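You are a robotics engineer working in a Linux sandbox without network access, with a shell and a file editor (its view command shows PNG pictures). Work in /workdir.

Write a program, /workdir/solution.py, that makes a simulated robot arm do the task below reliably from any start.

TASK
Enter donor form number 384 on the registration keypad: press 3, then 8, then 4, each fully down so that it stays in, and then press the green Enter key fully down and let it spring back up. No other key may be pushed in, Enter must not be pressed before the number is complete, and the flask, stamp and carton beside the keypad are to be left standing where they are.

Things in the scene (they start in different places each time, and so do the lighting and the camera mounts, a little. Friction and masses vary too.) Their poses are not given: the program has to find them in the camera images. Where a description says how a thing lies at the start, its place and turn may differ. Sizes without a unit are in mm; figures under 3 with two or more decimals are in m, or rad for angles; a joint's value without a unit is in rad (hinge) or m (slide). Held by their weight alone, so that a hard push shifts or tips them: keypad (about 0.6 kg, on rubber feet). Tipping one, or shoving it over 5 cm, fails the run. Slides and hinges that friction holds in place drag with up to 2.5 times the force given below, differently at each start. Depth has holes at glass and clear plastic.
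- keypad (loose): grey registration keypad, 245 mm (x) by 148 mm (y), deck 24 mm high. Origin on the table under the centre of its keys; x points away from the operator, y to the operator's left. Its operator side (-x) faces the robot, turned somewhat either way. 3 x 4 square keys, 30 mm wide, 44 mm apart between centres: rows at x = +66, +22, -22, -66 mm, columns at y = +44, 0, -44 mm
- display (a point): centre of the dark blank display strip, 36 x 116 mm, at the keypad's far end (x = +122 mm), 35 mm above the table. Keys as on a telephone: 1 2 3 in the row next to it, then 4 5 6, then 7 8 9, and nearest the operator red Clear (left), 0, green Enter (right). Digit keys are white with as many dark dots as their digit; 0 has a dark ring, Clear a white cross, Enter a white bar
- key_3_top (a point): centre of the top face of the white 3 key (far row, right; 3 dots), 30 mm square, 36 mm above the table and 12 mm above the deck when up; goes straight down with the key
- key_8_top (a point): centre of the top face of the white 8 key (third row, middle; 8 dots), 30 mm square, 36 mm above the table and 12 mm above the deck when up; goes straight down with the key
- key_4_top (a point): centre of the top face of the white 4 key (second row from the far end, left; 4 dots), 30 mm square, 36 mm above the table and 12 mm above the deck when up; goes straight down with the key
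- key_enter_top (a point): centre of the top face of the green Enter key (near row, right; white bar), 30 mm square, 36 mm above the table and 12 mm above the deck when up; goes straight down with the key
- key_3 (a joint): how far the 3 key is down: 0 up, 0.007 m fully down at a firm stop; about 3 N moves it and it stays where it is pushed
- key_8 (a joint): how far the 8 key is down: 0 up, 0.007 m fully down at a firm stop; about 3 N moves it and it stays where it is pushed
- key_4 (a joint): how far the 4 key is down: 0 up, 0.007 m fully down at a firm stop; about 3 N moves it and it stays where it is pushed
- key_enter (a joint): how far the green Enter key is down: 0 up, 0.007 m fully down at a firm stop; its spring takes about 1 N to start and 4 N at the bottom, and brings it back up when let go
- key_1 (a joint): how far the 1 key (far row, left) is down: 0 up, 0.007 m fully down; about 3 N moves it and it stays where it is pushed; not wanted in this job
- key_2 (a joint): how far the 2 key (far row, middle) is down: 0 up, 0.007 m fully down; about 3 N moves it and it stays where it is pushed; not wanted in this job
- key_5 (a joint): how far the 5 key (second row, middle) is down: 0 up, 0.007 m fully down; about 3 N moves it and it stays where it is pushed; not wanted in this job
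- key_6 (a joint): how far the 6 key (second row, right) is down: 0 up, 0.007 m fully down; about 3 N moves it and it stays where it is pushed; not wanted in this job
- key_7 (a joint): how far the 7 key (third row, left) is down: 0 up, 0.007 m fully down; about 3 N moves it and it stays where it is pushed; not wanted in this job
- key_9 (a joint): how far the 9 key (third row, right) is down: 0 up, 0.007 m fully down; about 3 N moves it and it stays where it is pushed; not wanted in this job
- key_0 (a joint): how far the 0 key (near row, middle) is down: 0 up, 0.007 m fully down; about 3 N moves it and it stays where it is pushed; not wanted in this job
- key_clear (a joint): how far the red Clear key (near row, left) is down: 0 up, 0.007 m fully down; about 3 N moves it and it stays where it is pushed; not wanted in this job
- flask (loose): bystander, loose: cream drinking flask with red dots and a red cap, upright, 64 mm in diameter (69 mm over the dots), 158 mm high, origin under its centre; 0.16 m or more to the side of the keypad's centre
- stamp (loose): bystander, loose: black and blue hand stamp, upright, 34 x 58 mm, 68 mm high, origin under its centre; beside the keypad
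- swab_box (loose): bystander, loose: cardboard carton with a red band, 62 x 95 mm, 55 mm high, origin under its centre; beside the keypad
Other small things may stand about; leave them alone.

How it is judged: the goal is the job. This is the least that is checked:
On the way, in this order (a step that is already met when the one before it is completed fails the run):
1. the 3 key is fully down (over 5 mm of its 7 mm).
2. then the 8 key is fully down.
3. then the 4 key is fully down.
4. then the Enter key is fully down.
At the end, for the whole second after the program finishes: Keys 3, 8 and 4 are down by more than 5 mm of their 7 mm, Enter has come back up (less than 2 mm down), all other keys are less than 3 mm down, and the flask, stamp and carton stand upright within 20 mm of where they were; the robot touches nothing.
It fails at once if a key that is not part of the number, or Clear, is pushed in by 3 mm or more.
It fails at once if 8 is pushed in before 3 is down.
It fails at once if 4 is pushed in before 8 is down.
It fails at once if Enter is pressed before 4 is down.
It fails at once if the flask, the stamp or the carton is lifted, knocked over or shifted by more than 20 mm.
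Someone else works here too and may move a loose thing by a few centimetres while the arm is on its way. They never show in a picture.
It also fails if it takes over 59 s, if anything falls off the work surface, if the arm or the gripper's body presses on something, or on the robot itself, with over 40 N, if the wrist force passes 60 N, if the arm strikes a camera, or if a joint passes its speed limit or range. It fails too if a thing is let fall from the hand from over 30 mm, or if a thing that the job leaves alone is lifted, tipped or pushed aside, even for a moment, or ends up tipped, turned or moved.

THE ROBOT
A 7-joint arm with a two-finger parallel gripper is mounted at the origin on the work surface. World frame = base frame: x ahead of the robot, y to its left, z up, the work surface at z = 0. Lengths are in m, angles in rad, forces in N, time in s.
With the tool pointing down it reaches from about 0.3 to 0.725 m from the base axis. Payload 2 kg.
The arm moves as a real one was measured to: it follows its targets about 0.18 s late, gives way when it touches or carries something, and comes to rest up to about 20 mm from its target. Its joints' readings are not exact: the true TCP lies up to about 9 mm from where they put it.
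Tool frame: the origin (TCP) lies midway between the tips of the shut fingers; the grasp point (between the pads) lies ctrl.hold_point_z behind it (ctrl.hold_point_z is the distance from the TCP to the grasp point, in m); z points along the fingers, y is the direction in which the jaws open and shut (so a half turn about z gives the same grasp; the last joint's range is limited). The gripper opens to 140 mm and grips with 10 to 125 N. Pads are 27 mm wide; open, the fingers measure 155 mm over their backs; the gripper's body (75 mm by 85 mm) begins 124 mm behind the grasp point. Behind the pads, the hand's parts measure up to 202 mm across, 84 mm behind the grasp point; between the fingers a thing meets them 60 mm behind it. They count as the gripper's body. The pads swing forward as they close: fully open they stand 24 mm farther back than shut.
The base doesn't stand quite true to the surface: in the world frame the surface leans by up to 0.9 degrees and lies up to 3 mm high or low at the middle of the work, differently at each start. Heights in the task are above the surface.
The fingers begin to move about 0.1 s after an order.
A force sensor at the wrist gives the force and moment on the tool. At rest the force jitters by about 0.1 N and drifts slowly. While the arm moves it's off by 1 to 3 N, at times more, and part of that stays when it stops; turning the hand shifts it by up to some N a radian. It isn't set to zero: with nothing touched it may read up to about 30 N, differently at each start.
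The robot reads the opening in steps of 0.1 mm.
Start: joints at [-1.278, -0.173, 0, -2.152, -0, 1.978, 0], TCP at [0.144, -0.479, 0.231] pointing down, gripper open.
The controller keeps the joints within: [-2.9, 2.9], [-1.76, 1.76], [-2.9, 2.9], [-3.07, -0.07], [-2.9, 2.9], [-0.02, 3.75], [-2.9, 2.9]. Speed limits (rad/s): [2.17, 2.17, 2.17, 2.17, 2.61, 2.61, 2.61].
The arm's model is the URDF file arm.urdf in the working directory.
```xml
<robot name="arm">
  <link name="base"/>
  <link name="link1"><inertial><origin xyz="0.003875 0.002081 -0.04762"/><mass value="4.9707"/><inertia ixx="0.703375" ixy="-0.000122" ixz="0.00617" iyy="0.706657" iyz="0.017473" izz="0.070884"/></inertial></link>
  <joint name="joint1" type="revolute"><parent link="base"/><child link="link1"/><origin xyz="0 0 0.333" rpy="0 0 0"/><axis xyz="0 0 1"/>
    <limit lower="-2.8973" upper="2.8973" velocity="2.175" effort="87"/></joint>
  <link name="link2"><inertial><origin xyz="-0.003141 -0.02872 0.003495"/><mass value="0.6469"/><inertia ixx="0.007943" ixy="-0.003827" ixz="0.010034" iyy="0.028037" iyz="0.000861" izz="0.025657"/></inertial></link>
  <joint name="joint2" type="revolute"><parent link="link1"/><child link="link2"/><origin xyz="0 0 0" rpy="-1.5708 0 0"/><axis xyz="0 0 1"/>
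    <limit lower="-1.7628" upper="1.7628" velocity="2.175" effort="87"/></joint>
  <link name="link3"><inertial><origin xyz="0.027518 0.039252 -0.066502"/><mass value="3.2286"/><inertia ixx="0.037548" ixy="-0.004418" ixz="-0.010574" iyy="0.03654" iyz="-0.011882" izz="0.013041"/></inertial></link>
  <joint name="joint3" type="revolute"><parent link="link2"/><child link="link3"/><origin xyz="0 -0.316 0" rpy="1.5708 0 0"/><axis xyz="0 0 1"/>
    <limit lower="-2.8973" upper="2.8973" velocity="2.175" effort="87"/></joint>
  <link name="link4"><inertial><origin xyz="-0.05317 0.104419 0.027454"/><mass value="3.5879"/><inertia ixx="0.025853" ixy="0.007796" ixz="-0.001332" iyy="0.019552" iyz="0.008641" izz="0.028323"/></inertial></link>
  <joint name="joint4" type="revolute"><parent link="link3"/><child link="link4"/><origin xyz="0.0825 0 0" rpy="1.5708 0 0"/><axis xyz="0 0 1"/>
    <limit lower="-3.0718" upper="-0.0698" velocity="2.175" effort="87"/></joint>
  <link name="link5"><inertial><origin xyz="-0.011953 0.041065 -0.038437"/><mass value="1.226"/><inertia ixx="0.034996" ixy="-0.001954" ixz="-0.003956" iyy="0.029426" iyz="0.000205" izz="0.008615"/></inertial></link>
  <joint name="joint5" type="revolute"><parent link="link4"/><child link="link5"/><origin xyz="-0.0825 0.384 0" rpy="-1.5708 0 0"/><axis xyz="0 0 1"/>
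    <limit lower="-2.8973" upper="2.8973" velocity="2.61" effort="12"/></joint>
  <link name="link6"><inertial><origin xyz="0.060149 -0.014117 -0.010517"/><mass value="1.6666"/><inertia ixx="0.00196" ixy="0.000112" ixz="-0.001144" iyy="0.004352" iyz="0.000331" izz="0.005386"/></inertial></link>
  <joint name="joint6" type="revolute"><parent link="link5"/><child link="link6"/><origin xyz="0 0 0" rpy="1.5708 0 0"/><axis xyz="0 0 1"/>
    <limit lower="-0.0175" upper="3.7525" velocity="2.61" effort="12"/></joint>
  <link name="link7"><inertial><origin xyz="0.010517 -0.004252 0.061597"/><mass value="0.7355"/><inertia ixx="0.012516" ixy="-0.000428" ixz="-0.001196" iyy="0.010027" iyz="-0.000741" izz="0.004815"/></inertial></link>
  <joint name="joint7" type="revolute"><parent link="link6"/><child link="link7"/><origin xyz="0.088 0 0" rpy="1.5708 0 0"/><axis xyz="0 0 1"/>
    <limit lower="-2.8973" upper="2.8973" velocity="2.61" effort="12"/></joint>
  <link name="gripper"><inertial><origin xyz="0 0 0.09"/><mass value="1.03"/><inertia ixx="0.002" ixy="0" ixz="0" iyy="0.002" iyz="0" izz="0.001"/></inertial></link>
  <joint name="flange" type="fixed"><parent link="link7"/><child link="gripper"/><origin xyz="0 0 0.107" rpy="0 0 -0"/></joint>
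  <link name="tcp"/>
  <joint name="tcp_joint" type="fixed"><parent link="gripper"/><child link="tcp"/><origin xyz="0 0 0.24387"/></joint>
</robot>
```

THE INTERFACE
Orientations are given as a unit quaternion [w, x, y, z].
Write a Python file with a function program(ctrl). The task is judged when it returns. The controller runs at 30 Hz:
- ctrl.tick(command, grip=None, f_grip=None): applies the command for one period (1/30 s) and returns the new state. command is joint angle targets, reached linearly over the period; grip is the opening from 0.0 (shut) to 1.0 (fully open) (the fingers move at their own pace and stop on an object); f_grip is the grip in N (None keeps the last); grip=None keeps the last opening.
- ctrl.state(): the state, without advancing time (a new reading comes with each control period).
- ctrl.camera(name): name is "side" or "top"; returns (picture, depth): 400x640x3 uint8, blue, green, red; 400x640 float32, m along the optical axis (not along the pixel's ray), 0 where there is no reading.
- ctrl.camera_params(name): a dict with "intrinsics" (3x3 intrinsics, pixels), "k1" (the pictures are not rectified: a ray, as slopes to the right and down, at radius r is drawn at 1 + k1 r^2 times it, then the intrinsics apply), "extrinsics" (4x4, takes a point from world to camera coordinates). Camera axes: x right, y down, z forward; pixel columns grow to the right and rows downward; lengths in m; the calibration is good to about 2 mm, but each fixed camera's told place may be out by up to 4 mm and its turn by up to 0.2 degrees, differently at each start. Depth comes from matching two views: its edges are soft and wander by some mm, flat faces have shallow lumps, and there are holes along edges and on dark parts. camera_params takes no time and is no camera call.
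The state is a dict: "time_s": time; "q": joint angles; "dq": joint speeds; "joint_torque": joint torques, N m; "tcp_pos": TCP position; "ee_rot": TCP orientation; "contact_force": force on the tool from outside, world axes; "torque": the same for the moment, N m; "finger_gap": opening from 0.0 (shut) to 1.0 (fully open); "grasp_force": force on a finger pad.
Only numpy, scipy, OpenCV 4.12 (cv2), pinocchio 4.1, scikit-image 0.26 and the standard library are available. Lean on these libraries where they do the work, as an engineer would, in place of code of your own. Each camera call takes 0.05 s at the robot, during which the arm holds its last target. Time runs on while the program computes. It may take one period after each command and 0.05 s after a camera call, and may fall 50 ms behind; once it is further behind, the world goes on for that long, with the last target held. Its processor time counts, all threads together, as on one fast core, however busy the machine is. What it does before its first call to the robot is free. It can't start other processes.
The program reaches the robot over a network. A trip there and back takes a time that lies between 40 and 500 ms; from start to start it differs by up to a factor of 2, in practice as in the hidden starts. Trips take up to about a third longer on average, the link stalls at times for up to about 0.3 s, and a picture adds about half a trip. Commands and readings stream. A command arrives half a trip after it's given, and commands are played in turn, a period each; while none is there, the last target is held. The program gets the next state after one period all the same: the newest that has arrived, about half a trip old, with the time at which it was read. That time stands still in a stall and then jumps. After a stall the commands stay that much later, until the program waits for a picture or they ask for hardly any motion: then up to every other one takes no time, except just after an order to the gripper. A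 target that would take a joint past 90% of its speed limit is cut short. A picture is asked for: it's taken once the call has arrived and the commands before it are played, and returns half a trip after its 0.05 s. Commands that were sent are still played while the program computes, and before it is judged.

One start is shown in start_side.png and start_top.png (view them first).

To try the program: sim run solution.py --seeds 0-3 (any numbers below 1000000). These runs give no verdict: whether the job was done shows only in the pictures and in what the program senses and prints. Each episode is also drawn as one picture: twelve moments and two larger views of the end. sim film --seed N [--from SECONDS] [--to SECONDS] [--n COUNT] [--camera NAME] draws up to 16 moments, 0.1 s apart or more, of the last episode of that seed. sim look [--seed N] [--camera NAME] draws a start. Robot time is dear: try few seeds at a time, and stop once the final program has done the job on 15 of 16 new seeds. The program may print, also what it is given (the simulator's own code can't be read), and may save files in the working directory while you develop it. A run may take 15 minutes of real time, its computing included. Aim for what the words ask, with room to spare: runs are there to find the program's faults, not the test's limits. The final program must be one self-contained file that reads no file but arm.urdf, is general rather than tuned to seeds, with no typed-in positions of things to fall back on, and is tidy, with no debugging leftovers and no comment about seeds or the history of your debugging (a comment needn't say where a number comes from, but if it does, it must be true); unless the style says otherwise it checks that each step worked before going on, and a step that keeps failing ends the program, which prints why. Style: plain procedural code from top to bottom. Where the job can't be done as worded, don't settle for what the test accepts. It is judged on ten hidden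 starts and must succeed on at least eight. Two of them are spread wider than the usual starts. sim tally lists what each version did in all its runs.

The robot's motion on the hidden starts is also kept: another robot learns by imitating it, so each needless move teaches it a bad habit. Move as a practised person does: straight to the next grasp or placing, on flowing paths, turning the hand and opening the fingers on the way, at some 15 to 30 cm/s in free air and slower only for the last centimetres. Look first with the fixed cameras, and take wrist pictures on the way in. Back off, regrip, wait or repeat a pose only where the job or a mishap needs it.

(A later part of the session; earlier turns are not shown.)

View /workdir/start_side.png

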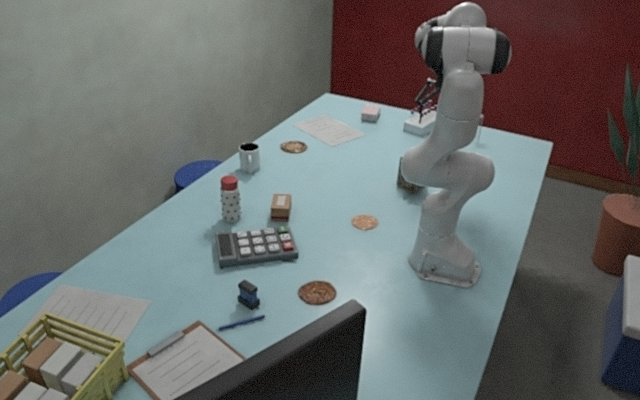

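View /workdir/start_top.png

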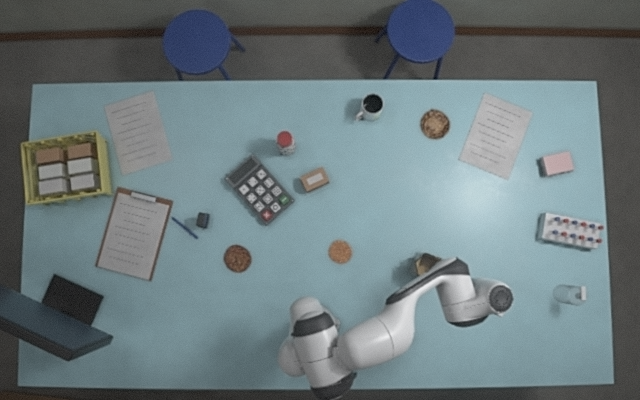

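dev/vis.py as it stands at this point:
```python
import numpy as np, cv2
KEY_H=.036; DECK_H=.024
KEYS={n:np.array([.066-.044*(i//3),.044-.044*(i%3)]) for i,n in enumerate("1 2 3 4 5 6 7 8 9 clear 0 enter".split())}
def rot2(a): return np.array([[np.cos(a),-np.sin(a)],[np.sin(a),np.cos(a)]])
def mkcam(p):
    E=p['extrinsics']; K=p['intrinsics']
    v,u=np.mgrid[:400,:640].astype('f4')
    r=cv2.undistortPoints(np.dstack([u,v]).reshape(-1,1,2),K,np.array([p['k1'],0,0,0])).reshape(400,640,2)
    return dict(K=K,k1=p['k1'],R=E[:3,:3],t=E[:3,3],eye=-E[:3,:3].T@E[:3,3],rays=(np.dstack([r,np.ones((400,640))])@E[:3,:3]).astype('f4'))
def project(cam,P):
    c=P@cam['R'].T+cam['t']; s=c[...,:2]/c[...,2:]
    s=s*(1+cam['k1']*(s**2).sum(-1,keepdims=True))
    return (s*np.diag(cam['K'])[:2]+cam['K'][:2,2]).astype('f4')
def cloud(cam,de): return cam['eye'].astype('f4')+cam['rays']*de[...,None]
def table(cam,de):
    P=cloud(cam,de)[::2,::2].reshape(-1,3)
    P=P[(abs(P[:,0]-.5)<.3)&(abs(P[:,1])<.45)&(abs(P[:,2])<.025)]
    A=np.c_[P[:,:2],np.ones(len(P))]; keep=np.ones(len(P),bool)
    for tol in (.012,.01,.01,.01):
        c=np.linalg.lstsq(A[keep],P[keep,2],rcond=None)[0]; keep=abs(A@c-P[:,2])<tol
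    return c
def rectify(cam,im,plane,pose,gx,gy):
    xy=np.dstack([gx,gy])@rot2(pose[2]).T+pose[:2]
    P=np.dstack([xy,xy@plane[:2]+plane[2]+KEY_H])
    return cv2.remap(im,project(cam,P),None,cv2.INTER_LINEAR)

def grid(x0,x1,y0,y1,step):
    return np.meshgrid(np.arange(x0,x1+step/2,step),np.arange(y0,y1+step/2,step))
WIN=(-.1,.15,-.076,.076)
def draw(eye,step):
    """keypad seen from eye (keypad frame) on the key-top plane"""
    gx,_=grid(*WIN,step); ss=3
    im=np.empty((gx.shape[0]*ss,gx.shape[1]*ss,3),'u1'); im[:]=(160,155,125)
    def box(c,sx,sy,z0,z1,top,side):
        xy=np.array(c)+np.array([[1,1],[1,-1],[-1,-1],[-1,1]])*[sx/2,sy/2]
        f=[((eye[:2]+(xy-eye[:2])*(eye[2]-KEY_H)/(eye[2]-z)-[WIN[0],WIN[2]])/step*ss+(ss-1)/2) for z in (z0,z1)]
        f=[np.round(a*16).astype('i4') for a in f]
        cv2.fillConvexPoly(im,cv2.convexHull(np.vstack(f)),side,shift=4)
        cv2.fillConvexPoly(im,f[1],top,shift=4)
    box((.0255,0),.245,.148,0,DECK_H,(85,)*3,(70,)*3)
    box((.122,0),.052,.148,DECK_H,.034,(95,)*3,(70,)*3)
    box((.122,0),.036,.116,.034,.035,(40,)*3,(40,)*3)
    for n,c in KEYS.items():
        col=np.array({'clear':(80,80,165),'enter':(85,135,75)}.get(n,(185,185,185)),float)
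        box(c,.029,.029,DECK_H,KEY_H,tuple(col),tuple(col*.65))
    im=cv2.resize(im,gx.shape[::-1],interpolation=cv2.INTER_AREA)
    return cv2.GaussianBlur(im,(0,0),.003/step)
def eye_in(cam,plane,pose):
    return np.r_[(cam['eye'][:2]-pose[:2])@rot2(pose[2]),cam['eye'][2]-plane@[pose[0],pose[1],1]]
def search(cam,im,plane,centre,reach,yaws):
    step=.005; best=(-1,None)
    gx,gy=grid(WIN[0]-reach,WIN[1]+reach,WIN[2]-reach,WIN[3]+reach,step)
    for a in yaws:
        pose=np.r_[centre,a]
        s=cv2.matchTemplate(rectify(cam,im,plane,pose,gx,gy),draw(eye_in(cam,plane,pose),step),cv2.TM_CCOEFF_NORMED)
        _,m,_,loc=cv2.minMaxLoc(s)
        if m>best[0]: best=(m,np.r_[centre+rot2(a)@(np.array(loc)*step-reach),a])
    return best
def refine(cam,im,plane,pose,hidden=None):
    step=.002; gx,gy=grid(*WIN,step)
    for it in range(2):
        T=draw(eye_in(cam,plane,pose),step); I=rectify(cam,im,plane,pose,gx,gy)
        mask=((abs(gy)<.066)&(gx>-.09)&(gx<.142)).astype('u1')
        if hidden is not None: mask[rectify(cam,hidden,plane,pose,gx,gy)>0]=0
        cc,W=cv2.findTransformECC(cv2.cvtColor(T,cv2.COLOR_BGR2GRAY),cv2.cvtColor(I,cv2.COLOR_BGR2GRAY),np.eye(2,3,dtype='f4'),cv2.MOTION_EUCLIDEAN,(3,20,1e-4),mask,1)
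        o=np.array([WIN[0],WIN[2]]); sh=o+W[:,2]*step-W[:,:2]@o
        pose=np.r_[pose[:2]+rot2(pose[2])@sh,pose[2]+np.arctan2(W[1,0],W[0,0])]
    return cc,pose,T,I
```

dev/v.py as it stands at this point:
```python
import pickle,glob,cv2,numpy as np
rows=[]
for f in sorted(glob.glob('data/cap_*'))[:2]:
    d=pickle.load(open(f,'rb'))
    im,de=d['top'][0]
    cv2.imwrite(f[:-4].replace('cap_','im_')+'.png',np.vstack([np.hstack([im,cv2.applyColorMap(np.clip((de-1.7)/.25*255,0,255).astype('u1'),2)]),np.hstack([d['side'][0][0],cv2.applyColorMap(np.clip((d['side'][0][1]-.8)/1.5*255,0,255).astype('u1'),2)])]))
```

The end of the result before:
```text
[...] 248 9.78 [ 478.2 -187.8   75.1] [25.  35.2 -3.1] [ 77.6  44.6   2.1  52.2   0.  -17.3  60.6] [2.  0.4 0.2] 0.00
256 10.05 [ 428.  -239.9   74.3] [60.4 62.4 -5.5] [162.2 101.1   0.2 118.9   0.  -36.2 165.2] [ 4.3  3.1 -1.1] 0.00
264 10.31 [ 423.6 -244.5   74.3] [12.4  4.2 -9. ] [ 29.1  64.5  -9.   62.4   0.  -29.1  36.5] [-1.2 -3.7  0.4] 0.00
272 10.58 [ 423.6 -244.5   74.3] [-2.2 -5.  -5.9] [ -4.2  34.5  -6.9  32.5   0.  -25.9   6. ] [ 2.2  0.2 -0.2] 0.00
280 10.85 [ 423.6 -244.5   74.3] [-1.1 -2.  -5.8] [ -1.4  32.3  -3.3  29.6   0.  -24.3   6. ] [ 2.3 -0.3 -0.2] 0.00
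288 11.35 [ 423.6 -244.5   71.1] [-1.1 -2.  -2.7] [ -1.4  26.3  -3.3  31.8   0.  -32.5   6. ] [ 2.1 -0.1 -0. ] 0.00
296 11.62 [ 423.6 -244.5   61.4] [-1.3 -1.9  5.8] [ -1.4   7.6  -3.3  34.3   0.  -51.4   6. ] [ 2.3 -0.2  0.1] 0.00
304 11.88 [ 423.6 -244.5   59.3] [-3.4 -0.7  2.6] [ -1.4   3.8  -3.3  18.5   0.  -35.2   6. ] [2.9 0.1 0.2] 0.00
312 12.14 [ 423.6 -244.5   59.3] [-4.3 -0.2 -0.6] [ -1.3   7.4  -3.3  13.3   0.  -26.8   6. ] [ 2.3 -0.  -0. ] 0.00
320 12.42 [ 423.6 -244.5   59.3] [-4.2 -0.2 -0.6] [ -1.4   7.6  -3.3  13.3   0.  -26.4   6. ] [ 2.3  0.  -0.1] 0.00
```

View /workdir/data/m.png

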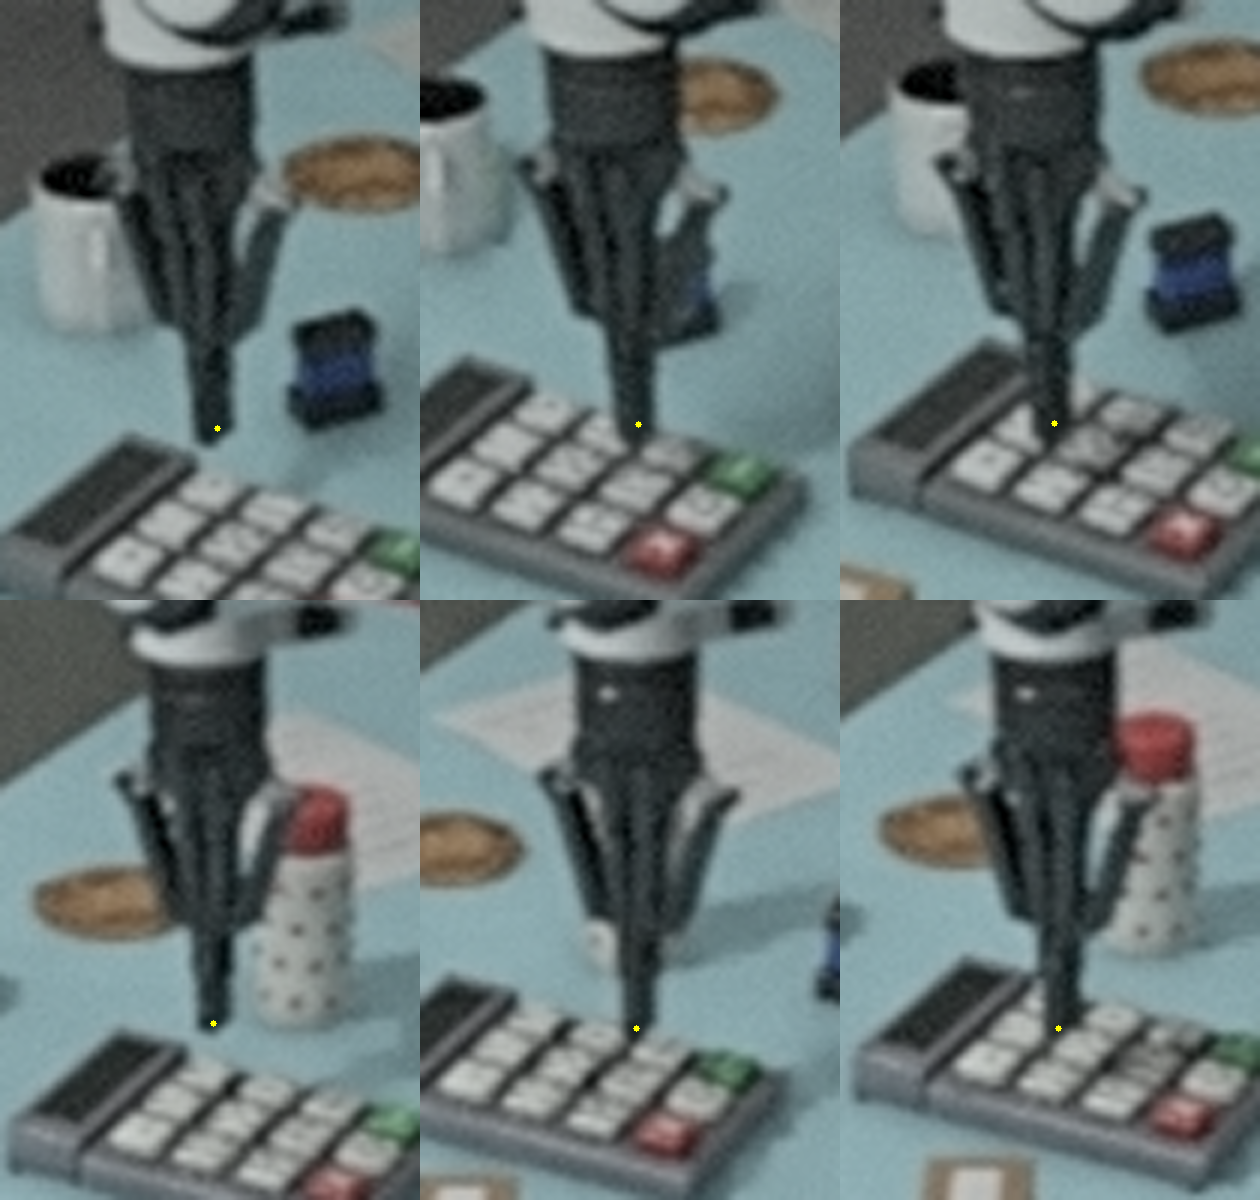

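```bash
cd /workdir; cat > dev/a2.py <<'E'
import pickle,glob,sys,time; sys.path.insert(0,'dev')
from vis import *
from scipy.spatial.transform import Rotation as Ro
np.set_printoptions(precision=1,suppress=True,linewidth=200)
rows=[]
for f in sorted(glob.glob('data/e1_*')):
    L=pickle.load(open(f,'rb')); cam=mkcam(L['params']['side'])
    r=[]; A=np.full((600,1260,3),255,'u1')
    for n,tag,(im,de),s in L['pics']:
        if n=='side' and tag!='start':
            u,v=project(cam,s['tcp_pos']); a,b=int(u)-35,int(v)-70
            R=Ro.from_quat(s['ee_rot'],scalar_first=True).as_matrix()
            P=(cloud(cam,de)-s['tcp_pos'])@R
            z=(s['tcp_pos']@cam['R'].T+cam['t'])[2]
            if tag=='3':
                c=cv2.applyColorMap(np.clip((de-z+.2)/.35*255,0,255).astype('u1'),2); c[de==0]=255
                r.append(cv2.resize(c[b:b+100,a:a+70],None,fx=6,fy=6,interpolation=0))
                print((cam['eye']-s['tcp_pos'])@R)
            Q=P[(abs(P[...,0])<.09)&(abs(P[...,1])<.09)&(P[...,2]<.01)&(P[...,2]>-.28)]
            for x,y,z in Q:
                cv2.circle(A,(int(200+x*2000),int(570+z*2000)),1,(0,0,0),-1)
                cv2.circle(A,(int(600+y*2000),int(570+z*2000)),1,(0,0,0),-1)
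                if -.24<z<-.19: cv2.circle(A,(int(1000+x*3000),int(300+y*3000)),1,(0,0,0),-1)
    cv2.line(A,(200,0),(200,600),(0,0,255));cv2.line(A,(600,0),(600,600),(0,0,255));cv2.line(A,(0,570),(800,570),(0,0,255));cv2.circle(A,(1000,300),112,(0,0,255))
    rows.append(np.hstack(r+[A]))
cv2.imwrite('data/m.png',np.vstack(rows))
E
python dev/a2.py
```

View /workdir/data/m.png

```text
[-1.3  0.9 -0.9]
[-1.6  0.8 -0.9]
```

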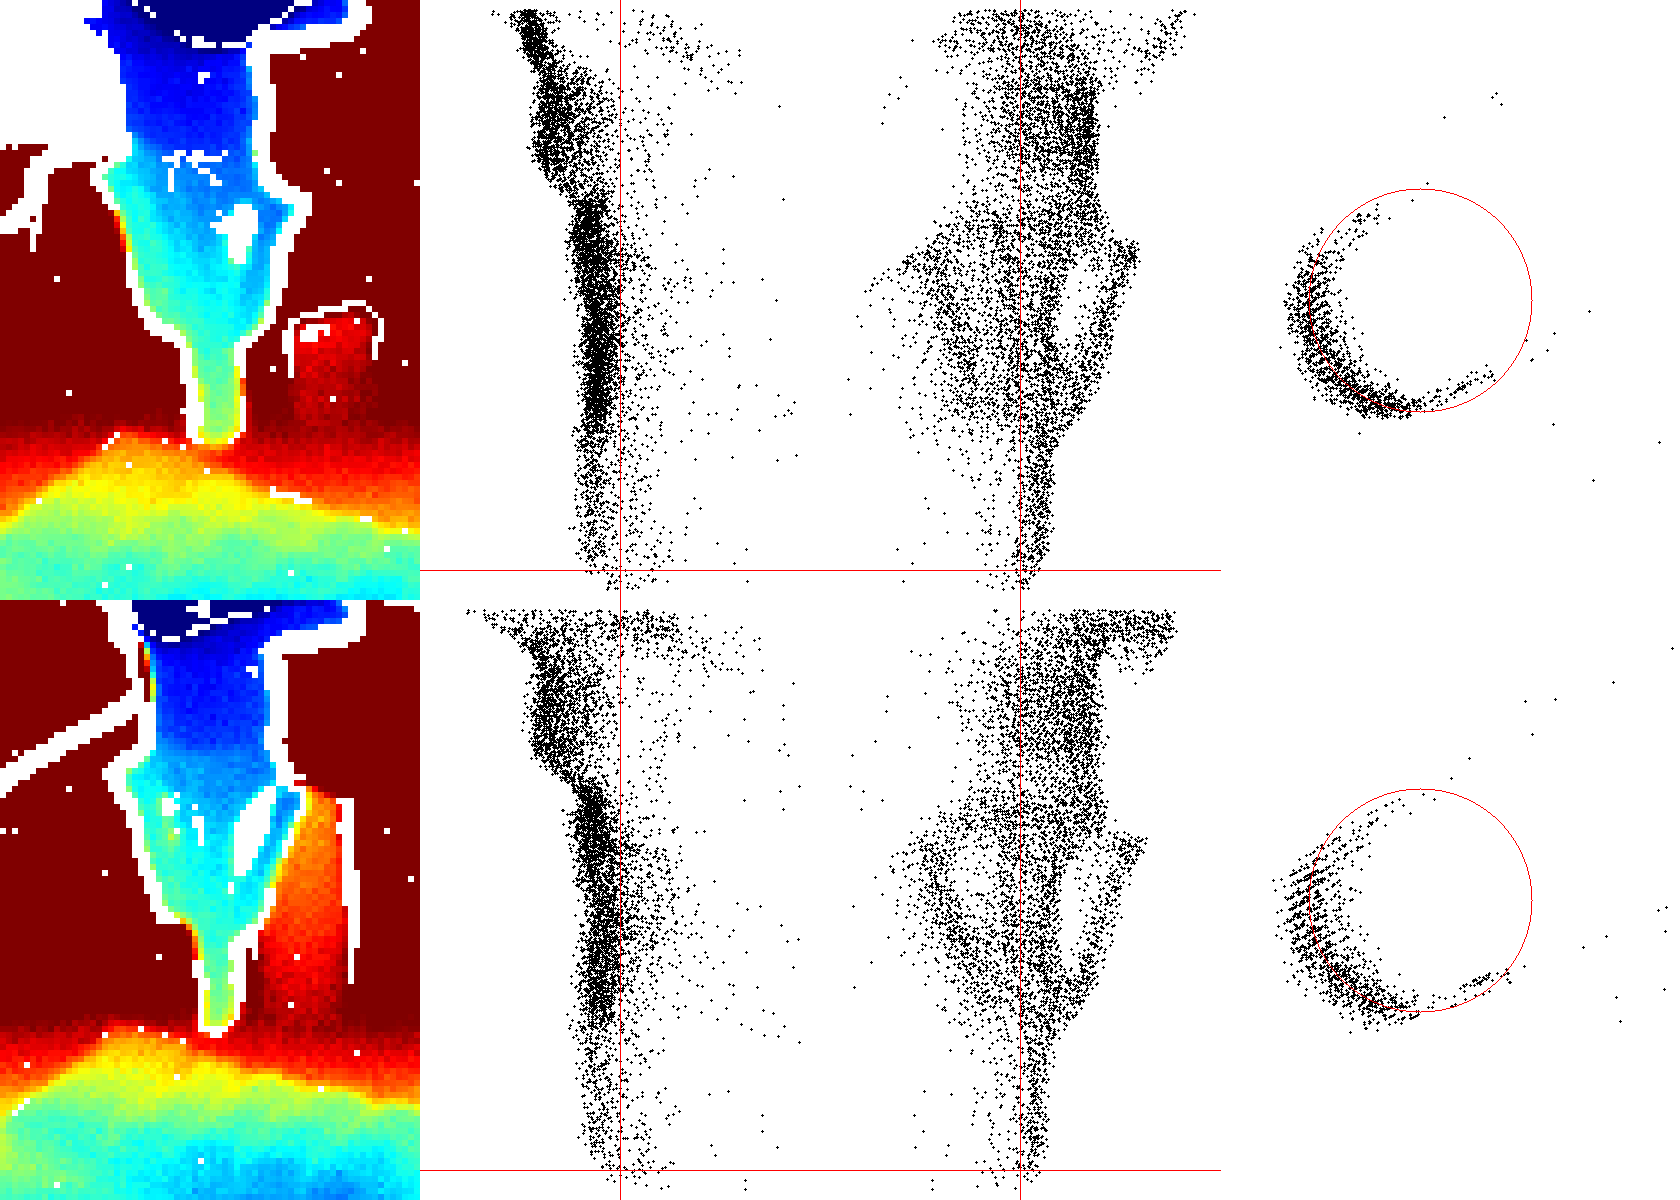

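```bash
cd /workdir; cat >> dev/vis.py <<'E'

from scipy.optimize import least_squares
from scipy.spatial.transform import Rotation as Ro
def cyl(cam,de,s,z0=-.24,z1=-.2,r=.0375):
    R=Ro.from_quat(s['ee_rot'],scalar_first=True).as_matrix()
    P=((cloud(cam,de)-s['tcp_pos'])@R).reshape(-1,3)
    P=P[(P[:,2]>z0)&(P[:,2]<z1)&(np.hypot(P[:,0],P[:,1])<.06)][:,:2]
    f=least_squares(lambda c:np.linalg.norm(P-c,axis=1)-r,[0,0],loss='cauchy',f_scale=.003)
    return R[:,:2]@f.x,len(P),np.median(abs(f.fun))
def tipfit(cam,im,s):
    """dev check: offset of the tip silhouette, in the image plane (m, right & down)"""
    R=Ro.from_quat(s['ee_rot'],scalar_first=True).as_matrix(); ss=5
    u,v=project(cam,s['tcp_pos']); a,b=int(u)-14,int(v)-16
    I=cv2.resize(cv2.cvtColor(im[b:b+28,a:a+28],6),None,fx=ss,fy=ss,interpolation=cv2.INTER_CUBIC).astype('f4')
    I=np.clip(I,45,125)
    C=np.array([[x,y,z] for x in(-.0135,.0135) for y in(-.0075,.0075) for z in(0,-.08)])@R.T+s['tcp_pos']
    T=np.full(I.shape,255,'u1'); cv2.fillConvexPoly(T,cv2.convexHull(np.round(((project(cam,C)-[a,b]+.5)*ss-.5)*16).astype('i4')),0,shift=4)
    T=cv2.GaussianBlur(T.astype('f4'),(0,0),3); m=ss*6
    sc=cv2.matchTemplate(I,T[m:-m,m:-m],cv2.TM_CCOEFF_NORMED); _,mx,_,loc=cv2.minMaxLoc(sc)
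    z=(s['tcp_pos']@cam['R'].T+cam['t'])[2]
    d=(project(cam,s['tcp_pos']+cam['R'][0]*.01)-project(cam,s['tcp_pos']))[0]/.01
    return (np.array(loc)-m)/ss/d,mx
E
cat > dev/a3.py <<'E'
import pickle,glob,sys,time; sys.path.insert(0,'dev')
from vis import *
np.set_printoptions(precision=1,suppress=True,linewidth=200)
for f in sorted(glob.glob('data/e1_*')):
    L=pickle.load(open(f,'rb')); cam=mkcam(L['params']['side']); print(f,L['pose']*1e3)
    for n,tag,(im,de),s in L['pics']:
        if n=='side' and tag=='start': pl=table(cam,de); print(pl*1e3)
        if n=='side':
            P=cloud(cam,de); hid=((P[...,2]>.055)|(de==0)).astype('u1'); hid=cv2.dilate(cv2.morphologyEx(hid,cv2.MORPH_OPEN,np.ones((2,2))),np.ones((5,5)))
            cc,p,_,_=refine(cam,im,pl,L['pose'],hid); print('  pad %.2f'%cc,p*1e3,end=' ')
            if tag=='start': print(); continue
            c,k,r=cyl(cam,de,s); t,mx=tipfit(cam,im,s)
            print('cyl',c*1e3,k,'%.1f'%(r*1e3),'in cam',cam['R']@c*1e3,'tip',t*1e3,'%.2f'%mx)
E
python dev/a3.py
```

```text
data/e1_1799214438927.pkl [541.7  21.3 -15.6]
[ 3.9 11.4 -2. ]
  pad 0.91 [541.   27.  -19.6] 
  pad 0.91 [540.9  27.1 -19. ] cyl [ 1.5  2.6 -0. ] 249 2.0 in cam [-2.5  0.9 -1.3] tip [-1.4  0. ] 0.92
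  pad 0.89 [541.   26.6 -13.5] cyl [ 0.6  0.9 -0. ] 247 2.4 in cam [-1.   0.3 -0.4] tip [0.  2.7] 0.85
  pad 0.86 [541.   26.7 -20.1] cyl [-1.6  1.1 -0. ] 239 2.3 in cam [ 0.8  1.  -1.5] tip [0.7 5.4] 0.71
  pad 0.90 [541.   27.2 -17.7] cyl [-0.1 -2.7 -0. ] 203 2.2 in cam [ 1.4 -1.3  2. ] tip [-1.4  1.4] 0.93
  pad 0.90 [540.9  27.3 -17.4] cyl [-1.  -2.4  0. ] 219 2.4 in cam [ 2.1 -0.9  1.3] tip [-0.7 -0.7] 0.92
data/e1_1799214439354.pkl [ 488.8 -199.2   19.7]
[12.1  0.9 -4.4]
  pad 0.90 [ 487.4 -195.6   15.4] 
  pad 0.89 [ 487.5 -194.8   11.9] cyl [-1.1  1.4  0. ] 202 2.7 in cam [ 0.3  0.9 -1.5] tip [ 2.3 -3.8] 0.92
  pad 0.88 [ 487.5 -195.2   15.2] cyl [-1.1 -2.   0. ] 158 2.8 in cam [ 1.9 -0.7  1.1] tip [ 2.9 -2.9] 0.86
  pad 0.84 [ 487.6 -196.7   20.8] cyl [-2.9 -2.7  0. ] 210 2.5 in cam [ 3.8 -0.6  0.8] tip [ 4.3 -3.6] 0.81
  pad 0.87 [ 487.5 -194.9   12.9] cyl [ 1.1  1.9 -0. ] 199 2.8 in cam [-1.8  0.6 -1. ] tip [ 1.5 -2.9] 0.92
  pad 0.87 [ 487.4 -194.9   12.8] cyl [0.9 2.6 0. ] 201 2.9 in cam [-2.   1.  -1.6] tip [ 2.2 -4.4] 0.91
```

```bash
cd /workdir; cat > solution.py <<'E'
"""Enter 3, 8, 4 and Enter on the registration keypad with the tips of the shut fingers.

The top camera finds the keypad. Over each key the side camera, which the arm does not block,
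finds it again and measures the hand in the same picture, so that the errors of the camera mount
and of the joint readings cancel. Each key is pushed until the wrist feels its stop.
"""
import cv2
import numpy as np
import pinocchio as pin
from scipy.interpolate import BSpline
from scipy.optimize import least_squares
from scipy.spatial.transform import Rotation

SEQUENCE = ("3", "8", "4", "enter")
TRIES = 3

# Keypad, in its own frame. A pose is (x, y, yaw).
KEY_XY = {name: np.array([0.066 - 0.044 * (i // 3), 0.044 - 0.044 * (i % 3)])
          for i, name in enumerate("1 2 3 4 5 6 7 8 9 clear 0 enter".split())}
KEY_TOP = 0.036
KEY_TRAVEL = 0.007
DECK_TOP = 0.024
VIEW_LOW = np.array([-0.105, -0.085])     # corners of the patch that is matched
VIEW_HIGH = np.array([0.155, 0.085])
MIN_MATCH = 0.7

# Hand: the round part of the gripper's body, as a range along the tool's z.
BODY_RADIUS = 0.0375
BODY_SPAN = (-0.24, -0.20)

# Motion.
DT = 1 / 30
ARM_LAG = 0.18
CRUISE_SPEED = 0.28
ACCELERATION = 0.9
TRANSIT_HEIGHT = 0.23       # above the table; clears the flask
MIN_RADIUS = 0.34           # from the base axis
HOVER = 0.035               # above the key tops
PRESS_SPEED = 0.035
PRESS_FORCE = 12.0          # a stiff key takes 7.5 N
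MAX_LEAD = 0.035            # target below the fingertips; bounds the force if the link stalls
GRIP_FORCE = 40.0

MODEL = pin.buildModelFromUrdf("arm.urdf")
DATA = MODEL.createData()
TCP = MODEL.getFrameId("tcp")
cv2.setNumThreads(1)


class StepFailed(Exception):
    """A step kept failing; the message says why."""


# ---------------------------------------------------------------- cameras

def turn(angle):
    return np.array([[np.cos(angle), -np.sin(angle)], [np.sin(angle), np.cos(angle)]])


def load_camera(ctrl, name):
    """Calibration of a camera, with each pixel's ray in world axes."""
    params = ctrl.camera_params(name)
    matrix, k1 = params["intrinsics"], params["k1"]
    rot, shift = params["extrinsics"][:3, :3], params["extrinsics"][:3, 3]
    slopes, _ = cv2.initInverseRectificationMap(
        matrix, np.array([k1, 0, 0, 0]), None, np.eye(3), (640, 400), cv2.CV_32FC2)
    rays = cv2.transform(slopes, rot.T)
    return {"matrix": matrix, "k1": k1, "rot": rot, "eye": -rot.T @ shift, "rays": rays}


def take_picture(ctrl, name, camera):
    """The colour picture and each pixel's world point (the camera's own place where there is no depth)."""
    picture, depth = ctrl.camera(name)
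    return picture, camera["rays"] * depth[..., None] + camera["eye"].astype(np.float32)


def fit_table(points):
    """The work surface as (a, b, c) in z = a x + b y + c."""
    points = points[::3, ::3].reshape(-1, 3).astype(float)
    points = points[(abs(points[:, 0] - 0.5) < 0.3) & (abs(points[:, 1]) < 0.45) & (abs(points[:, 2]) < 0.025)]
    basis = np.c_[points[:, :2], np.ones(len(points))]
    inliers = np.ones(len(points), bool)
    for _ in range(4):
        plane = np.linalg.lstsq(basis[inliers], points[inliers, 2], rcond=None)[0]
        inliers = abs(basis @ plane - points[:, 2]) < 0.01
    return plane


def table_height(camera, xy):
    return xy @ camera["table"][:2] + camera["table"][2]


def patch_pixels(camera, pose, step, margin=0.0):
    """Where in the picture each cell of a grid on the plane of the key tops is seen."""
    low, high = VIEW_LOW - margin, VIEW_HIGH + margin
    grid = np.dstack(np.meshgrid(*(np.arange(a, b + step / 2, step) for a, b in zip(low, high))))
    xy = grid @ turn(pose[2]).T + pose[:2]
    seen = (np.dstack([xy, table_height(camera, xy) + KEY_TOP]) - camera["eye"]) @ camera["rot"].T
    slopes = seen[..., :2] / seen[..., 2:]
    slopes *= 1 + camera["k1"] * (slopes ** 2).sum(-1, keepdims=True)
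    return (slopes * np.diag(camera["matrix"])[:2] + camera["matrix"][:2, 2]).astype(np.float32)


def draw_keypad(camera, pose, pressed, step):
    """How the keypad at this pose should look on the grid of patch_pixels."""
    eye_xy = (camera["eye"][:2] - pose[:2]) @ turn(pose[2])
    eye_z = camera["eye"][2] - table_height(camera, pose[:2])
    # Boxes, bottom up: centre, size, lower and upper height, colour (blue, green, red).
    boxes = [((0.0255, 0), (0.245, 0.148), 0, DECK_TOP, (85, 85, 85)),
             ((0.122, 0), (0.052, 0.148), DECK_TOP, 0.034, (95, 95, 95)),
             ((0.122, 0), (0.036, 0.116), 0.034, 0.035, (40, 40, 40))]
    for name in sorted(KEY_XY, key=lambda key: key not in pressed):
        colour = {"clear": (80, 80, 165), "enter": (85, 135, 75)}.get(name, (185, 185, 185))
        boxes.append((KEY_XY[name], (0.029, 0.029), DECK_TOP, KEY_TOP - KEY_TRAVEL * (name in pressed), colour))

    fine = 3
    columns, rows = np.floor((VIEW_HIGH - VIEW_LOW) / step + 1.5 - 1e-6).astype(int)
    drawing = np.empty((rows * fine, columns * fine, 3), np.uint8)
    drawing[:] = (160, 155, 125)
    for centre, size, bottom, top, colour in boxes:
        corners = centre + np.array([[1, 1], [1, -1], [-1, -1], [-1, 1]]) * size / 2
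        on_plane = np.vstack([eye_xy + (corners - eye_xy) * (eye_z - KEY_TOP) / (eye_z - z) for z in (bottom, top)])
        outline = np.round(16 * ((on_plane - VIEW_LOW) / step * fine + (fine - 1) / 2)).astype(np.int32)
        cv2.fillConvexPoly(drawing, cv2.convexHull(outline), [0.7 * c for c in colour], shift=4)
        cv2.fillConvexPoly(drawing, outline[4:], colour, shift=4)
    drawing = cv2.resize(drawing, (columns, rows), interpolation=cv2.INTER_AREA)
    return cv2.GaussianBlur(drawing, (0, 0), 0.003 / step)


def find_keypad(camera, picture, points, around, reach, swing, pressed=()):
    """The keypad's pose within reach and swing of the pose `around`, or None if it isn't seen."""
    tall = (points[..., 2] > KEY_TOP + 0.03).astype(np.uint8)
    hidden = cv2.dilate(cv2.morphologyEx(tall, cv2.MORPH_OPEN, np.ones((3, 3))), np.ones((3, 3)))
    blanked = picture.copy()
    blanked[hidden > 0] = 115

    # Coarse: slide the drawing over the picture at a range of yaws.
    step, best, pose = 0.005, -1.0, None
    for yaw in around[2] + np.linspace(-swing, swing, 2 * round(swing / 0.15) + 1):
        trial = np.r_[around[:2], yaw]
        patch = cv2.remap(blanked, patch_pixels(camera, trial, step, reach), None, cv2.INTER_LINEAR)
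        scores = cv2.matchTemplate(patch, draw_keypad(camera, trial, pressed, step), cv2.TM_CCOEFF_NORMED)
        _, score, _, cell = cv2.minMaxLoc(scores)
        if score > best:
            best, pose = score, np.r_[around[:2] + turn(yaw) @ (np.array(cell) * step - reach), yaw]

    # Fine: align the two, leaving out the table and whatever stands in the way.
    step = 0.002
    grey = cv2.cvtColor(picture, cv2.COLOR_BGR2GRAY)
    for _ in range(2):
        pixels = patch_pixels(camera, pose, step)
        usable = np.pad(1 - cv2.remap(hidden, pixels, None, cv2.INTER_NEAREST)[9:-9, 7:-7], ((9, 9), (7, 7)))
        drawing = cv2.cvtColor(draw_keypad(camera, pose, pressed, step), cv2.COLOR_BGR2GRAY)
        try:
            match, warp = cv2.findTransformECC(
                drawing, cv2.remap(grey, pixels, None, cv2.INTER_LINEAR), np.eye(2, 3, dtype=np.float32),
                cv2.MOTION_EUCLIDEAN, (cv2.TERM_CRITERIA_COUNT | cv2.TERM_CRITERIA_EPS, 20, 1e-4), usable, 1)
        except cv2.error:
            return None
        shift = VIEW_LOW + warp[:, 2] * step - warp[:, :2] @ VIEW_LOW
        pose = pose + np.r_[turn(pose[2]) @ shift, np.arctan2(warp[1, 0], warp[0, 0])]
    return pose if match > MIN_MATCH else None


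def find_hand(points, state):
    """Where the camera sees the hand less where the joints put it, as (x, y), or None if it isn't seen."""
    rot = Rotation.from_quat(state["ee_rot"], scalar_first=True).as_matrix()
    level = abs(points[..., 2] - state["tcp_pos"][2] + np.mean(BODY_SPAN)) < 0.03
    local = (points[level] - state["tcp_pos"]) @ rot
    ring = local[(local[:, 2] > BODY_SPAN[0]) & (local[:, 2] < BODY_SPAN[1])
                 & (np.hypot(local[:, 0], local[:, 1]) < BODY_RADIUS + 0.025), :2]
    if len(ring) < 80:
        return None
    fit = least_squares(lambda centre: np.linalg.norm(ring - centre, axis=1) - BODY_RADIUS, [0.0, 0.0],
                        loss="cauchy", f_scale=0.003, ftol=1e-3)
    if np.median(abs(fit.fun)) > 0.005 or np.linalg.norm(fit.x) > 0.022:
        return None
    return rot[:2, :2] @ fit.x


# ---------------------------------------------------------------- arm

def send(ctrl, arm, position, yaw):
    """Command the shut fingers, pointing down, to a position for one period."""
    goal = np.array([[np.cos(yaw), np.sin(yaw), 0], [np.sin(yaw), -np.cos(yaw), 0], [0, 0, -1]])
    q = arm["q"].copy()
    for _ in range(3):
        jacobian = pin.computeFrameJacobian(MODEL, DATA, q, TCP, pin.LOCAL_WORLD_ALIGNED)
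        tool = pin.updateFramePlacement(MODEL, DATA, TCP)
        error = np.r_[position - tool.translation, pin.log3(goal @ tool.rotation.T), -q[2]]
        q += np.linalg.solve(np.vstack([jacobian, np.eye(7)[2]]), error)    # joint 3 stays at zero
    if np.any(q < MODEL.lowerPositionLimit + 0.03) or np.any(q > MODEL.upperPositionLimit - 0.03) \
            or np.max(abs(q - arm["q"])) > 1.9 * DT:
        raise StepFailed(f"the arm cannot reach {np.round(position, 3)}")
    arm.update(q=q, position=np.array(position), yaw=yaw)
    return ctrl.tick(q, grip=0.0, f_grip=GRIP_FORCE)


def tcp_velocity(state):
    return pin.computeFrameJacobian(MODEL, DATA, state["q"], TCP, pin.LOCAL_WORLD_ALIGNED)[:3] @ state["dq"]


def glide(ctrl, arm, corners, yaw):
    """Follow a spline that rounds the corners and ends at the last one, turning to yaw on the way."""
    control = np.vstack([arm["position"], corners])
    knots = np.r_[0, 0, np.linspace(0, 1, len(control) - 1), 1, 1]
    path = BSpline(knots, control, 2)(np.linspace(0, 1, 200))
    radius = np.linalg.norm(path[:, :2], axis=1, keepdims=True)
    along = np.r_[0, np.cumsum(np.linalg.norm(np.diff(path, axis=0), axis=1))]
    speed = min(CRUISE_SPEED, np.sqrt(0.8 * ACCELERATION * along[-1]))
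    ramp = np.hanning(max(3, round(1.3 * speed / ACCELERATION / DT)) + 2)[1:-1]
    profile = np.convolve(np.ones(max(1, round(along[-1] / speed / DT))), ramp)
    start_yaw = arm["yaw"]
    for done in np.cumsum(profile) / profile.sum():
        position = [np.interp(done * along[-1], along, axis) for axis in path.T]
        send(ctrl, arm, position, start_yaw + (yaw - start_yaw) * np.sin(np.pi / 2 * done) ** 2)


def push_down(ctrl, arm, key_top):
    """Sink onto a key, steering over its centre, and push. The TCP's height at a firm stop, or None."""
    state = ctrl.state()
    free_forces, firm, sink_speed = [state["contact_force"][2]], 0, 0.0
    for tick in range(round(4.0 / DT)):
        tip = state["tcp_pos"]
        height = tip[2] - key_top[2]
        if height > 0.015:
            free_forces.append(state["contact_force"][2])
        force = state["contact_force"][2] - np.median(free_forces)
        firm = firm + 1 if force > PRESS_FORCE else 0
        if firm >= 2:
            return tip[2]
        if height < -KEY_TRAVEL - 0.02:
            return None

        target = arm["position"].copy()
        miss = key_top[:2] - (tip + ARM_LAG * tcp_velocity(state))[:2]
        wanted = np.clip(4.0 * (target[2] - key_top[2]), PRESS_SPEED, 0.1)
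        if height > 0.005 and force < 3.0:
            target[:2] += 3.0 * DT * np.clip(miss, -0.01, 0.01)
            if height < 0.025:
                wanted *= np.clip((0.008 - np.linalg.norm(miss)) / 0.003, 0, 1)
        if force > PRESS_FORCE or tip[2] - target[2] > MAX_LEAD:
            wanted = 0.0
        sink_speed += np.clip(wanted - sink_speed, -ACCELERATION * DT, ACCELERATION * DT)
        target[2] -= sink_speed * DT
        state = send(ctrl, arm, target, arm["yaw"])
    return None


# ---------------------------------------------------------------- the job

def key_position(scene, name):
    """The centre of a key's top when up, as the joint readings would put it."""
    xy = scene["pose"][:2] + turn(scene["pose"][2]) @ KEY_XY[name]
    offset = np.average(scene["hand_offsets"], axis=0, weights=scene["hand_weights"])
    return np.r_[xy - offset, table_height(scene["side"], xy) + KEY_TOP + scene["height_offset"]]


def hand_yaw(scene):
    """Jaws along the keypad's length, which keeps the wide knuckles away from the things beside it."""
    return scene["pose"][2] - np.pi / 2


def survey(ctrl):
    """Find the table and the keypad with both cameras before moving."""
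    top, side = load_camera(ctrl, "top"), load_camera(ctrl, "side")
    for _ in range(TRIES):
        picture, points = take_picture(ctrl, "top", top)
        top["table"] = fit_table(points)
        from_top = find_keypad(top, picture, points, np.array([0.5, 0.0, 0.0]), reach=0.42, swing=1.65)
        if from_top is None:
            continue
        picture, points = take_picture(ctrl, "side", side)
        side["table"] = fit_table(points)
        from_side = find_keypad(side, picture, points, from_top, reach=0.02, swing=0.0)
        if from_side is None:
            continue
        # Until the hand has been seen and a key felt, go halfway between the two cameras.
        return {"side": side, "pose": from_side, "pressed": [],
                "hand_offsets": [(from_side - from_top)[:2] / 2], "hand_weights": [1 / 0.005 ** 2],
                "height_offset": (table_height(top, from_top[:2]) - table_height(side, from_top[:2])) / 2}
    raise StepFailed("the cameras do not find the keypad")


def look_again(ctrl, scene):
    """Update the keypad's pose and the hand's offset from one side picture."""
    for _ in range(TRIES):
        picture, points = take_picture(ctrl, "side", scene["side"])
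        state = ctrl.state()
        pose = find_keypad(scene["side"], picture, points, scene["pose"], 0.08, 0.45, scene["pressed"])
        if pose is not None:
            break
    else:
        raise StepFailed("the side camera has lost the keypad")
    scene["pose"] = pose
    offset = find_hand(points, state)
    if offset is not None:
        # The picture and the joint reading are not quite of one moment, so a moving hand counts for less.
        slip = 0.1 * np.linalg.norm(tcp_velocity(state)[:2])
        scene["hand_offsets"].append(offset)
        scene["hand_weights"].append(1 / (0.0025 ** 2 + slip ** 2))


def approach(ctrl, arm, scene, name):
    """Cross the table above everything on it and curve down over the first key."""
    hover = key_position(scene, name) + [0, 0, HOVER]
    start = arm["position"]
    over = np.r_[hover[:2], table_height(scene["side"], hover[:2]) + TRANSIT_HEIGHT]
    middle = (start + over) / 2
    middle[:2] *= max(1.0, (MIN_RADIUS + 0.04) / np.linalg.norm(middle[:2]))
    back = (middle - over) / np.linalg.norm(middle - over)
    lead_in = over + back * min(0.18, 0.8 * np.linalg.norm(middle - over))
    glide(ctrl, arm, [middle, lead_in, over, hover], hand_yaw(scene))


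def hop(ctrl, arm, scene, name):
    """Lift straight off the last key and arc over to this one."""
    hover = key_position(scene, name) + [0, 0, HOVER]
    peak = hover[2] + 0.008
    glide(ctrl, arm, [np.r_[arm["position"][:2], peak], np.r_[hover[:2], peak], hover], hand_yaw(scene))


def line_up(ctrl, arm, scene, name):
    """Look before pressing, and follow the keypad if someone has moved it."""
    for _ in range(TRIES + 1):
        expected = key_position(scene, name)
        look_again(ctrl, scene)
        key_top = key_position(scene, name)
        if np.linalg.norm(key_top - expected) < 0.012:
            return key_top
        print(f"key {name} is {1000 * np.linalg.norm(key_top - expected):.0f} mm from where it was expected")
        hover = key_top + [0, 0, HOVER]
        glide(ctrl, arm, [(arm["position"] + hover) / 2, hover], hand_yaw(scene))
    raise StepFailed("the keypad does not stay in one place")


def press(ctrl, arm, scene, name):
    """Press one key to its stop, starting from above it."""
    for attempt in range(TRIES):
        if attempt:
            hop(ctrl, arm, scene, name)
        key_top = line_up(ctrl, arm, scene, name)
        stop = push_down(ctrl, arm, key_top)
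        if stop is None:
            print(f"key {name}: felt no stop")
            continue
        # The first key's stop fixes the height, and the others' must agree with it.
        error = stop - (key_top[2] - KEY_TRAVEL)
        if abs(error) < (0.004 if scene["pressed"] else 0.016):
            print(f"key {name}: down, stop {1000 * error:+.1f} mm from the expected height")
            scene["height_offset"] += error
            scene["pressed"].append(name)
            return
        print(f"key {name}: stopped {1000 * error:+.1f} mm from the expected height")
    raise StepFailed(f"key {name} does not go fully down")


def withdraw(ctrl, arm):
    """Lift the fingers well clear of the keys."""
    rise = np.array([0, 0, 0.05])
    glide(ctrl, arm, [arm["position"] + rise, arm["position"] + 2 * rise], arm["yaw"])


def program(ctrl):
    state = ctrl.state()
    tool_x = Rotation.from_quat(state["ee_rot"], scalar_first=True).as_matrix()[:, 0]
    arm = {"q": np.array(state["q"]), "position": np.array(state["tcp_pos"]),
           "yaw": np.arctan2(tool_x[1], tool_x[0])}
    try:
        scene = survey(ctrl)
        for name in SEQUENCE:
            if scene["pressed"]:
                hop(ctrl, arm, scene, name)
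            else:
                approach(ctrl, arm, scene, name)
            press(ctrl, arm, scene, name)
        print("entered 384")
    except StepFailed as reason:
        print(f"stopped: {reason}")
    if arm["position"][2] < TRANSIT_HEIGHT / 2:
        withdraw(ctrl, arm)
E
cat > dev/wrap.py <<'E'

import pickle, time
_program=program
def program(ctrl):
    L=dict(log=[],pics=[],ev=[])
    class C:
        def state(s): return ctrl.state()
        def camera_params(s,n): return ctrl.camera_params(n)
        def tick(s,q,grip=None,f_grip=None):
            st=ctrl.tick(q,grip,f_grip); L['log'].append((q.copy(),st)); return st
        def camera(s,n):
            r=ctrl.camera(n); L['pics'].append((n,len(L['log']),r,ctrl.state())); return r
    g=globals()
    def spy(name):
        f=g[name]
        def w(*a,**k):
            i=len(L['log']); r=f(*a,**k)
            L['ev'].append((name,i,len(L['log']),r,a[2] if name=='push_down' else None)); return r
        g[name]=w
    for n in ('push_down','find_keypad','find_hand'): spy(n)
    try: _program(C())
    finally:
        L['params']={n:ctrl.camera_params(n) for n in ('top','side')}
        for i in range(8): C().tick(L['log'][-1][0])
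        for i in range(2): C().camera('side')
        pickle.dump(L,open('data/r_%d.pkl'%(time.time()*1000),'wb'))
E
cat > dev/off.py <<'E'
import pickle,glob,sys,time; sys.path.insert(0,'.')
from solution import *
import solution as S
sys.path.insert(0,'dev'); import vis
np.set_printoptions(precision=4,suppress=True)
for f in sorted(glob.glob('data/cap_*')):
    d=pickle.load(open(f,'rb'))
    class C:
        def camera_params(s,n): return d[n+'_p']
        def camera(s,n): return d[n][0]
    print(abs(load_camera(C(),'side')['rays']-vis.mkcam(d['side_p'])['rays']).max())
    t=time.time(); sc=survey(C()); print(time.time()-t,sc['pose'],sc['hand_offsets'],sc['height_offset'])
    class C2(C):
        def state(s): return d['state']
    t=time.time(); look_again(C2(),sc); print(time.time()-t,sc['pose'],sc['hand_offsets'])
    Q=[]
    class C3:
        def tick(s,q,**k): Q.append(np.r_[q,arm['position']])
    arm=dict(q=d['state']['q'],position=d['state']['tcp_pos'],yaw=-1.278)
    approach(C3(),arm,sc,'3'); n=len(Q); arm['position'][2]-=0; Q=np.array(Q)
    print(n/30,abs(np.diff(Q[:,:7],axis=0)).max(0)*30); print(np.c_[Q[1:,7:],np.linalg.norm(np.diff(Q[:,7:],axis=0),axis=1)*30][::6])
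E
python dev/off.py
```

```text
1.1920929e-07
0.5236940383911133 [ 0.5737 -0.1155 -0.1257] [array([-0.0037,  0.001 ])] 0.002320179704544259
0.057395219802856445 [ 0.5737 -0.1156 -0.1254] [array([-0.0037,  0.001 ])]
2.8666666666666667 [0.5775 0.5641 0.     0.6774 0.     0.5526 0.7826]
[[ 0.1446 -0.4782  0.2286  0.0117]
 [ 0.1651 -0.4654  0.2285  0.2188]
 [ 0.211  -0.4365  0.2282  0.2783]
 [ 0.2581 -0.4069  0.2278  0.2783]
 [ 0.3053 -0.3773  0.2275  0.2783]
 [ 0.3524 -0.3477  0.2272  0.2783]
 [ 0.3995 -0.318   0.2268  0.2783]
 [ 0.4467 -0.2884  0.2265  0.2783]
 [ 0.4938 -0.2588  0.2262  0.2783]
 [ 0.5409 -0.2292  0.2259  0.2783]
 [ 0.5874 -0.2     0.2199  0.2781]
 [ 0.6204 -0.1793  0.1817  0.2782]
 [ 0.6339 -0.1708  0.1286  0.2783]
 [ 0.6373 -0.1686  0.0799  0.1814]
 [ 0.6374 -0.1686  0.0685  0.0025]]
1.1920929e-07
0.5838806629180908 [0.5354 0.265  0.9974] [array([ 0.0022, -0.0046])] 0.0018476049296649454
0.05813264846801758 [0.5354 0.265  0.9976] [array([ 0.0022, -0.0046])]
4.0 [0.7629 0.7287 0.     0.9107 0.     0.5368 0.5129]
[[ 0.1445 -0.4781  0.2286  0.0118]
 [ 0.1569 -0.4571  0.2285  0.2207]
 [ 0.1848 -0.4101  0.2282  0.2807]
 [ 0.2134 -0.3617  0.2279  0.2807]
 [ 0.242  -0.3134  0.2277  0.2807]
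 [ 0.2706 -0.2651  0.2274  0.2807]
 [ 0.2992 -0.2168  0.2271  0.2807]
 [ 0.3278 -0.1685  0.2268  0.2807]
 [ 0.3564 -0.1202  0.2265  0.2807]
 [ 0.385  -0.0719  0.2263  0.2807]
 [ 0.4136 -0.0236  0.226   0.2807]
 [ 0.4422  0.0247  0.2257  0.2807]
 [ 0.4709  0.073   0.2254  0.2807]
 [ 0.4995  0.1214  0.2251  0.2807]
 [ 0.5281  0.1697  0.2249  0.2807]
 [ 0.5567  0.218   0.2246  0.2807]
 [ 0.5837  0.2636  0.2099  0.2805]
 [ 0.5993  0.29    0.1639  0.2807]
 [ 0.605   0.2996  0.1091  0.2782]
 [ 0.606   0.3012  0.0704  0.0978]]
```

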